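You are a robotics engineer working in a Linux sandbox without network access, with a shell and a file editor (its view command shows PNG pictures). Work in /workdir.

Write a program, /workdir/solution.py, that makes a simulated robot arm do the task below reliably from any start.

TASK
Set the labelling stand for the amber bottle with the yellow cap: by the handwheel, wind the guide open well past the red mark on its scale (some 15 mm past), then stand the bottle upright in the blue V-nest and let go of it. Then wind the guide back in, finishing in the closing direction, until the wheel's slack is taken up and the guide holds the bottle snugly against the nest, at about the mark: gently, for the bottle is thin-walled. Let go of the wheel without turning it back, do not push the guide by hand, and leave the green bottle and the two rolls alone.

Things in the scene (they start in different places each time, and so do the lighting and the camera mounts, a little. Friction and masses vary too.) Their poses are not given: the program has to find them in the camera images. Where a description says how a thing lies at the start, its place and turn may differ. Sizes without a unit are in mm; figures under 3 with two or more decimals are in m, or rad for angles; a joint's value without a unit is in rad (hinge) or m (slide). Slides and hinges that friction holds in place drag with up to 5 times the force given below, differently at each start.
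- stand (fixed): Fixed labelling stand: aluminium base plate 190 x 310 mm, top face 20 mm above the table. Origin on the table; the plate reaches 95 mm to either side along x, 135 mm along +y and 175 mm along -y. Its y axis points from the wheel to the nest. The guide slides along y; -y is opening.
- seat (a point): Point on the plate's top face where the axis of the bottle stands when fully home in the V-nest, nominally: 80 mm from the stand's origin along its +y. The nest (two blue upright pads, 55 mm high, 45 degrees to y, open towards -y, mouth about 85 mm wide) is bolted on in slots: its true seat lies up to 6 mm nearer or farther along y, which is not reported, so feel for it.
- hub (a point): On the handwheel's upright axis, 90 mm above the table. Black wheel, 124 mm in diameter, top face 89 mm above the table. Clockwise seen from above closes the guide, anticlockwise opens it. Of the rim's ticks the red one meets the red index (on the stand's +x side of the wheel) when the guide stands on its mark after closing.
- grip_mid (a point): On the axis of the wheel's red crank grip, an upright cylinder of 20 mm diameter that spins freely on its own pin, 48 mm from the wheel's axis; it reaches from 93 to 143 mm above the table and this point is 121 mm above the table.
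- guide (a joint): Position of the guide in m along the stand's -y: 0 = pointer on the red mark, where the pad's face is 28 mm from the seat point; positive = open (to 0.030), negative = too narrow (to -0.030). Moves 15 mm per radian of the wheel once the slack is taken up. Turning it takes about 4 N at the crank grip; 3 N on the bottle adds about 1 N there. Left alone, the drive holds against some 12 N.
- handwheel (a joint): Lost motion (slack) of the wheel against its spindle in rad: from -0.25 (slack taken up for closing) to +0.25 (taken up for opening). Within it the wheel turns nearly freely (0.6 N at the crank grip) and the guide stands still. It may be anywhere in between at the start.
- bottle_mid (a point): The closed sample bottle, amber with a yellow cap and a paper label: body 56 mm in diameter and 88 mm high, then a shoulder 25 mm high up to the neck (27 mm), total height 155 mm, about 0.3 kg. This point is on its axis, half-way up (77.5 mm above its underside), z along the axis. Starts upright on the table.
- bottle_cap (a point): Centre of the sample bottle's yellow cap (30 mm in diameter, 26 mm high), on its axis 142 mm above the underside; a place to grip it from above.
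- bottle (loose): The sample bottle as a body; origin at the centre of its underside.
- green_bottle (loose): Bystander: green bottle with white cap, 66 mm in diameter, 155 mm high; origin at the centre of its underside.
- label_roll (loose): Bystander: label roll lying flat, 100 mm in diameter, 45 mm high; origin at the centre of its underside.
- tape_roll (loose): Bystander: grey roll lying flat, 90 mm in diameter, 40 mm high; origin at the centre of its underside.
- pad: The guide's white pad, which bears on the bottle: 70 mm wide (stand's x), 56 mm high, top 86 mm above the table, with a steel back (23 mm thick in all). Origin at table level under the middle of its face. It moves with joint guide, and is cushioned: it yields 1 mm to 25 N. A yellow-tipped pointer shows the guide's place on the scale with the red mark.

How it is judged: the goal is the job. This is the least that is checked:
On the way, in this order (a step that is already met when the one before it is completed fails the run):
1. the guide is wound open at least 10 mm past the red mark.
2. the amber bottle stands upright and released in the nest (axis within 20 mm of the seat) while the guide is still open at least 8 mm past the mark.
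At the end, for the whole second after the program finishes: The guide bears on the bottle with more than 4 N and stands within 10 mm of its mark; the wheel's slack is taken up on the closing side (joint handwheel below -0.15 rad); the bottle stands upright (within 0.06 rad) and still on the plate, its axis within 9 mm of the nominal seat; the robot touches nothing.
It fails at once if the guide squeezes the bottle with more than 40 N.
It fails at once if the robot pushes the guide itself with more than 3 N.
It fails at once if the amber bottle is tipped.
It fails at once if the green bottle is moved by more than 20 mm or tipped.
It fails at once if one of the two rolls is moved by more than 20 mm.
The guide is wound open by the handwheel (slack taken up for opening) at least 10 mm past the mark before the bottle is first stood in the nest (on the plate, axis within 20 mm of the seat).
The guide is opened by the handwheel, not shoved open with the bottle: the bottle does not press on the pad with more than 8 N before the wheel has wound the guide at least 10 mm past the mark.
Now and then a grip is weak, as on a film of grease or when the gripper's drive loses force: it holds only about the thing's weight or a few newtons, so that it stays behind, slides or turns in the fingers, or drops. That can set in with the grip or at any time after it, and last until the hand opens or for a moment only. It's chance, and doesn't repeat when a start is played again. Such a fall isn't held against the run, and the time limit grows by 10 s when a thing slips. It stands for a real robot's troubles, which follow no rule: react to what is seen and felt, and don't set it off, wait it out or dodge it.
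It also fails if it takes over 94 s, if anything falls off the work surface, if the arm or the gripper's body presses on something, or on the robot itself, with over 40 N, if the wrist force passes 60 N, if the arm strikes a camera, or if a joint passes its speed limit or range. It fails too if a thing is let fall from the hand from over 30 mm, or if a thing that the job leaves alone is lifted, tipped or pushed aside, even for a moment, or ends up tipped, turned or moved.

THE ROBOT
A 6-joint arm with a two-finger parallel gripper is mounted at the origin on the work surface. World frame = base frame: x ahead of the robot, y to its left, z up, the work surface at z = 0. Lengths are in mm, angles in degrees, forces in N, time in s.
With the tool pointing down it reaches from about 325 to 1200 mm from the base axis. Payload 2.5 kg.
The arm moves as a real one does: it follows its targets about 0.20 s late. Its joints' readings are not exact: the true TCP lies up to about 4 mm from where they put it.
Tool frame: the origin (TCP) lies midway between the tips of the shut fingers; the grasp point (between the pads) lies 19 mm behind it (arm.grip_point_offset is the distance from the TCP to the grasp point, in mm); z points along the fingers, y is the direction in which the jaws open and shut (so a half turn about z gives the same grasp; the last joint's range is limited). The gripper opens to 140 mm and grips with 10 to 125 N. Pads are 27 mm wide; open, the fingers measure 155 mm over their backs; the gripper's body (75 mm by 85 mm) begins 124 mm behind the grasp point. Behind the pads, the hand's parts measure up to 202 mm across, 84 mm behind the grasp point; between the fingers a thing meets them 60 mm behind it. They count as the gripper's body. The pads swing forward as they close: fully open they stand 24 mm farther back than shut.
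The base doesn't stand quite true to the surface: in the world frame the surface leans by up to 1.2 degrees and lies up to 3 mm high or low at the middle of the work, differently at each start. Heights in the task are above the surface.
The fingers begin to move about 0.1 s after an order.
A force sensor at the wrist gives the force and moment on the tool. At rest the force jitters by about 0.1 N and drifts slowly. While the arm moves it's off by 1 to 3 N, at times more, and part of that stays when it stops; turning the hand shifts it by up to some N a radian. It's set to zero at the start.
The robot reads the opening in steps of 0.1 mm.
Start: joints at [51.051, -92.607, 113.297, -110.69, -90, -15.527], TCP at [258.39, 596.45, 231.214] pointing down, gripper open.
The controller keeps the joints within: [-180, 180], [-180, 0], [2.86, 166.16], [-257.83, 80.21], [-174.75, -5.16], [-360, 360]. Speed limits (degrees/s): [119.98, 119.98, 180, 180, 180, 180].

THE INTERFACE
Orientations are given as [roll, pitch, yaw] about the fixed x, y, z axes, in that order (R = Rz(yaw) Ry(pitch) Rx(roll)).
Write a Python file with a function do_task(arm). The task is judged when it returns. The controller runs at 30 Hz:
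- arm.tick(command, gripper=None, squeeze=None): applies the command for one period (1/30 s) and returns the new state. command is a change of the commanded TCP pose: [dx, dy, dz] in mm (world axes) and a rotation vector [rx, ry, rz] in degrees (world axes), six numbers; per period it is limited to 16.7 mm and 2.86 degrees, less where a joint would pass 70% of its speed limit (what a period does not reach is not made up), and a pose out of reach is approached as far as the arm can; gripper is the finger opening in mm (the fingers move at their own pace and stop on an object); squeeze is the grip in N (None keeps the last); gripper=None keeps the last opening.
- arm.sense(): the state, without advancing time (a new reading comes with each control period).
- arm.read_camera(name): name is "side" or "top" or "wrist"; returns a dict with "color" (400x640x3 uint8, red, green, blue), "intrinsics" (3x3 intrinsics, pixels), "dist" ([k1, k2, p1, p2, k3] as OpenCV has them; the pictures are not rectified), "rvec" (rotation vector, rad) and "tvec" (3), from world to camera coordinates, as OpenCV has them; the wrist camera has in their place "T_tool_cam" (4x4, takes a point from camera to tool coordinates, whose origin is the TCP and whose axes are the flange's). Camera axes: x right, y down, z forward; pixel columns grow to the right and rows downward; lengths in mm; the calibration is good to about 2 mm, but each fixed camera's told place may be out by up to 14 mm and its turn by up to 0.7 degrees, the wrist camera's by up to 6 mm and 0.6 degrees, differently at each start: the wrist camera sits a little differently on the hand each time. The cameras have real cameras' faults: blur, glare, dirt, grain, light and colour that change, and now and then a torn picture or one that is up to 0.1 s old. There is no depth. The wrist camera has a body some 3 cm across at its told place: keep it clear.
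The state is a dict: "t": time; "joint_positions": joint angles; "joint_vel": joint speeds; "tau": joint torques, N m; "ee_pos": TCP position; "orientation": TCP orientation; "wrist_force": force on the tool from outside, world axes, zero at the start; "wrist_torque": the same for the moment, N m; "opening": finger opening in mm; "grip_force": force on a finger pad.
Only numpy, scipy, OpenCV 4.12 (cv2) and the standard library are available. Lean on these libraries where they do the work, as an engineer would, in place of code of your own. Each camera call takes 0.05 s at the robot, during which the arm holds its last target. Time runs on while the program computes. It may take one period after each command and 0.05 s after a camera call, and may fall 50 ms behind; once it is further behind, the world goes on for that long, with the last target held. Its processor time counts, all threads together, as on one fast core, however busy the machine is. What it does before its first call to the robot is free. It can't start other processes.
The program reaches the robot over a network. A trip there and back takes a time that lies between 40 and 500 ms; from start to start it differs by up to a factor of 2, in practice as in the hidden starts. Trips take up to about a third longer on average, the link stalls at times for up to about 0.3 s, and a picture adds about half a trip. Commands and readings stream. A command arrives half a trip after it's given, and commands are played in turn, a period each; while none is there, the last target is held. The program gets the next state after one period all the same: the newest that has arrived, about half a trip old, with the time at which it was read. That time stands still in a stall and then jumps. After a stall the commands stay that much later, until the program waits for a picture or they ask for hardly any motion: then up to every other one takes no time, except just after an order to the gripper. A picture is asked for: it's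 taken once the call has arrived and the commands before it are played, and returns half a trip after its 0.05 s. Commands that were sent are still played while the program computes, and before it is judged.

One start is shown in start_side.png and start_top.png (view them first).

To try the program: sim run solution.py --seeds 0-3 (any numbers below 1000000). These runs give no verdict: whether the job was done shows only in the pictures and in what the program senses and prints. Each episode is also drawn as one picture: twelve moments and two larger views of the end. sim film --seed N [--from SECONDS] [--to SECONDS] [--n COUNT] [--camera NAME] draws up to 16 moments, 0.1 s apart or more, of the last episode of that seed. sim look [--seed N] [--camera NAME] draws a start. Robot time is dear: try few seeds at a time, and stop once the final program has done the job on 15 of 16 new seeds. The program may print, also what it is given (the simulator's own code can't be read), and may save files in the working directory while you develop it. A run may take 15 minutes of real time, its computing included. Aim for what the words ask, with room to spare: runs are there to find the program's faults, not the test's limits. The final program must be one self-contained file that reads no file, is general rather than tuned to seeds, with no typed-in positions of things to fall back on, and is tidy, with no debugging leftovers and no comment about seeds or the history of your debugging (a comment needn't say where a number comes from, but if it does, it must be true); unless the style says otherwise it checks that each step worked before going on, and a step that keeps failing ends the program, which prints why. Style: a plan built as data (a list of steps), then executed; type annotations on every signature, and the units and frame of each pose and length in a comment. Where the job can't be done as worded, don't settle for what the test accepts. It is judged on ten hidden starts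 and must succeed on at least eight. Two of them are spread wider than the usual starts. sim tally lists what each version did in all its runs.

View /workdir/start_side.png

View /workdir/start_top.png

```bash
cd /workdir; ls -la; sim --help; sim run --help; sim look --help; sim film --help; nproc; python3 -V
```

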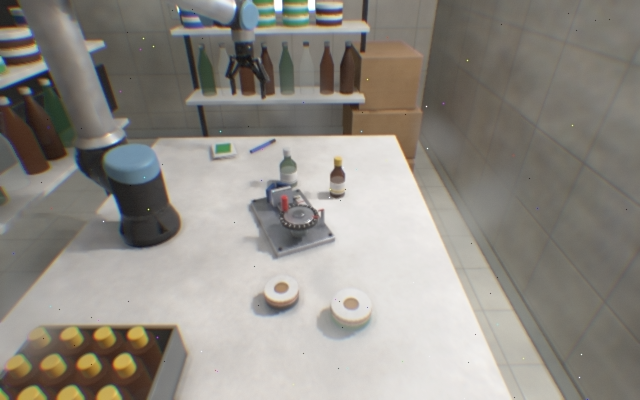

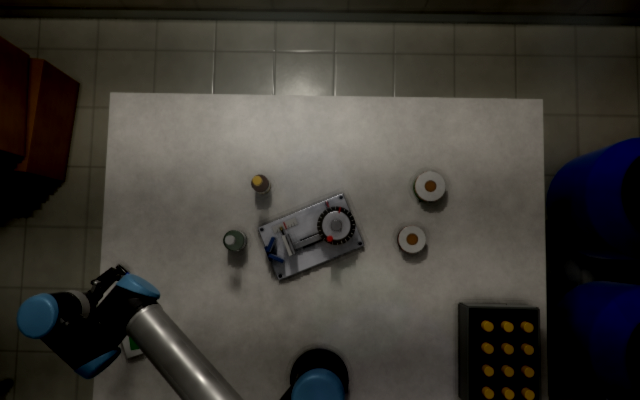

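```text
total 516
drwxr-xr-x  3 agent agent   4096 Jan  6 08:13 .
drwxr-xr-x 23 root  root    4096 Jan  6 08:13 ..
drwxr-xr-x  2 agent agent   4096 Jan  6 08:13 pics
-rw-r--r--  1 agent agent 295831 Jan  1  1970 start_side.png
-rw-r--r--  1 agent agent 216218 Jan  1  1970 start_top.png
usage: sim [-h] {run,look,film,tally} ...

positional arguments:
  {run,look,film,tally}

options:
  -h, --help            show this help message and exit
usage: sim run [-h] [--seeds SEEDS] [--film] program

positional arguments:
  program

options:
  -h, --help     show this help message and exit
  --seeds SEEDS
  --film
usage: sim look [-h] [--seed SEED] [--camera CAMERA]

options:
  -h, --help       show this help message and exit
  --seed SEED
  --camera CAMERA
usage: sim film [-h] [--seed SEED] [--from START] [--to STOP] [--n N]
                [--camera CAMERA]

options:
  -h, --help       show this help message and exit
  --seed SEED
  --from START
  --to STOP
  --n N
  --camera CAMERA
4
Python 3.13.15
```

```bash
cd /workdir; for s in 0 1 2 3 4 5; do sim look --seed $s --camera top; done; sim look --seed 0 --camera wrist; sim look --seed 0; ls pics; sim tally
```

```text
picture: /workdir/pics/look_1.png
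picture: /workdir/pics/look_2.png
picture: /workdir/pics/look_3.png
picture: /workdir/pics/look_4.png
picture: /workdir/pics/look_5.png
picture: /workdir/pics/look_6.png
picture: /workdir/pics/look_7.png
picture: /workdir/pics/look_8.png
look_1.png
look_2.png
look_3.png
look_4.png
look_5.png
look_6.png
look_7.png
look_8.png
no runs yet
```

```bash
cd /workdir; python3 -c "
import cv2,numpy as np
I=[cv2.imread(f'pics/look_{i}.png') for i in range(1,9)]
print([i.shape for i in I])
I=[cv2.resize(i,(640,400)) for i in I]
cv2.imwrite('m.png',np.vstack([np.hstack(I[i:i+2]) for i in range(0,8,2)]))"
```

View /workdir/m.png

```text
[(400, 640, 3), (400, 640, 3), (400, 640, 3), (400, 640, 3), (400, 640, 3), (400, 640, 3), (400, 640, 3), (400, 640, 3)]
```

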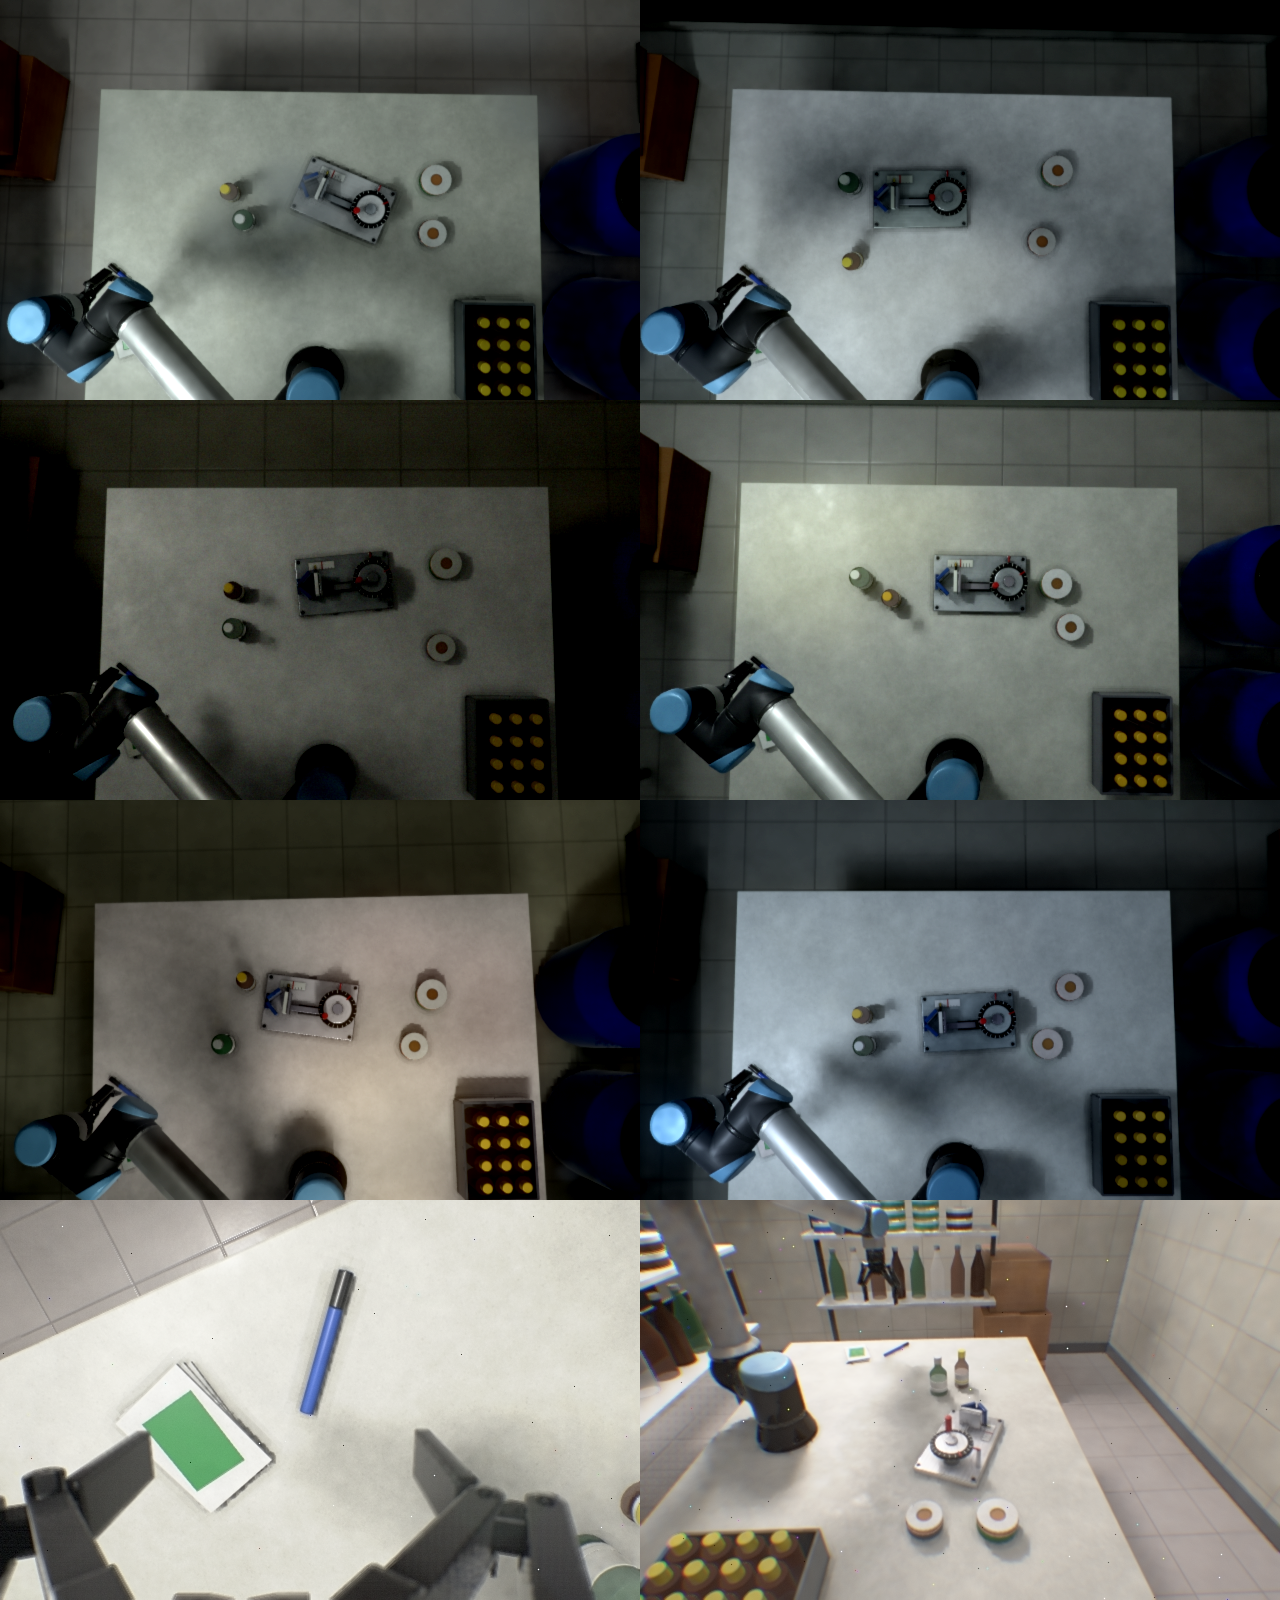

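```bash
cd /workdir; mkdir -p d; cat > ex1.py <<'E'
import numpy as np, cv2, pickle, time
from scipy.spatial.transform import Rotation as Ro
def do_task(arm):
    np.set_printoptions(precision=3,suppress=True)
    s=arm.sense(); print(s)
    log=[]
    def snap(n):
        c=arm.read_camera(n); log.append((n,c,arm.sense())); return c
    for n in('top','side','wrist'):
        c=snap(n); print(n,{k:v for k,v in c.items() if k!='color'},arm.sense()['t'])
    print(arm.grip_point_offset)
    P=np.array(s['ee_pos'],float);R=Ro.from_euler('xyz',s['orientation'],degrees=True)
    def go(p,Rn,T):
        nonlocal P,R
        n=int(T*30);dp=np.array(p)-P;dr=(Rn*R.inv()).as_rotvec(degrees=True);u0=0
        for i in range(1,n+1):
            u=.5-.5*np.cos(np.pi*i/n); arm.tick(list(dp*(u-u0))+list(dr*(u-u0)));u0=u
        P=np.array(p,float);R=Rn
        for i in range(25): s=arm.tick([0]*6)
        print(s['t'],s['ee_pos'],s['orientation'],s['joint_positions'],s['wrist_force'])
    D=lambda y:Ro.from_euler('xyz',[180,0,y],degrees=True)
    y0=s['orientation'][2]
    for p,y in [([500,250,300],y0),([500,0,300],y0),([500,0,300],180),([550,0,230],180),([550,0,230],90)]:
        go(p,D(y),2.5); snap('wrist');snap('side')
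    pickle.dump(log,open('d/ex1.pkl','wb'))
E
sim run ex1.py --seeds 0
```

```text
seed 0: ran (20.12 s)
  peaks (forces smoothed over 0.04 s; joint_speed as a share of its limit): {'wrist_N': 0.54, 'joint_speed': 0.39}
  printed:
    {'t': 0.0, 'joint_positions': array([  51.05 ,  -92.607,  113.298, -110.69 ,  -90.   ,  -15.528]), 'joint_vel': array([ 0.027, -0.019, -0.001, -0.108,  0.006, -0.016]), 'tau': array([  0.007, -41.095, -44.45 ,  -4.286,  -0.034,   0.017]), 'ee_pos': array([258.389, 596.44 , 231.206]), 'orientation': array([180.   ,   0.001,  66.578]), 'wrist_force': array([0., 0., 0.]), 'wrist_torque': array([-0., -0.,  0.]), 'grip_force': 0.0, 'opening': 139.932}
    top {'intrinsics': array([[511.022,   0.   , 314.844],
           [  0.   , 510.9  , 201.933],
           [  0.   ,   0.   ,   1.   ]]), 'dist': array([0., 0., 0., 0., 0.]), 'rvec': array([ 2.18 , -2.169,  0.075]), 'tvec': array([   3.977,  568.388, 1681.518])} 0.1333
    side {'intrinsics': array([[361.758,   0.   , 316.233],
           [  0.   , 361.308, 201.15 ],
           [  0.   ,   0.   ,   1.   ]]), 'dist': array([-0.055,  0.062, -0.   ,  0.002, -0.021]), 'rvec': array([ 2.142, -0.049,  0.   ]), 'tvec': array([-555.01 ,  111.533, 1197.604])} 0.2917
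    wrist {'intrinsics': array([[393.47,   0.  , 317.61],
           [  0.  , 392.87, 196.28],
           [  0.  ,   0.  ,   1.  ]]), 'dist': array([-0.054,  0.059, -0.   ,  0.001, -0.02 ]), 'T_tool_cam': array([[  -0.001,   -0.977,   -0.215,   71.048],
           [   1.   ,   -0.001,   -0.   ,   19.967],
           [  -0.   ,   -0.215,    0.977, -223.619],
           [   0.   ,    0.   ,    0.   ,    1.   ]])} 0.4583
    18.8
    3.7917 [500.002 250.008 300.01 ] [180.     -0.     66.578] [   8.431 -103.967  115.632 -101.665  -90.     -58.147] [-0.516  0.264 -0.135]
    7.45 [500.008   0.007 300.005] [179.999  -0.001  66.577] [ -20.364 -110.464  120.03   -99.568  -89.999  -86.942] [-0.237  0.319 -0.16 ]
    11.1083 [499.993   0.01  300.008] [-179.999   -0.001  179.997] [ -20.363 -110.464  120.03   -99.565  -90.001 -200.361] [-4.138 -3.764  0.064]
    14.7833 [549.998   0.011 230.009] [-180.      -0.001  179.999] [ -18.442 -102.954  122.174 -109.219  -90.001 -198.441] [-4.317 -3.938  0.008]
    18.4333 [549.993   0.011 229.998] [-179.999   -0.001   90.003] [ -18.442 -102.954  122.175 -109.219  -90.    -108.445] [-1.33   0.065  0.063]
seed 0 drawn, picture: /workdir/pics/film_1_0.png
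1 run
```

```bash
cd /workdir; python3 -c "
import cv2,numpy as np,pickle
L=pickle.load(open('d/ex1.pkl','rb'))
I=[c['color'][...,::-1] for n,c,s in L if n=='wrist'][1:]+[L[-1][1]['color'][...,::-1]]
cv2.imwrite('m.png',np.vstack([np.hstack(I[i:i+2]) for i in range(0,6,2)]))"
```

View /workdir/m.png

View /workdir/pics/film_1_0.png

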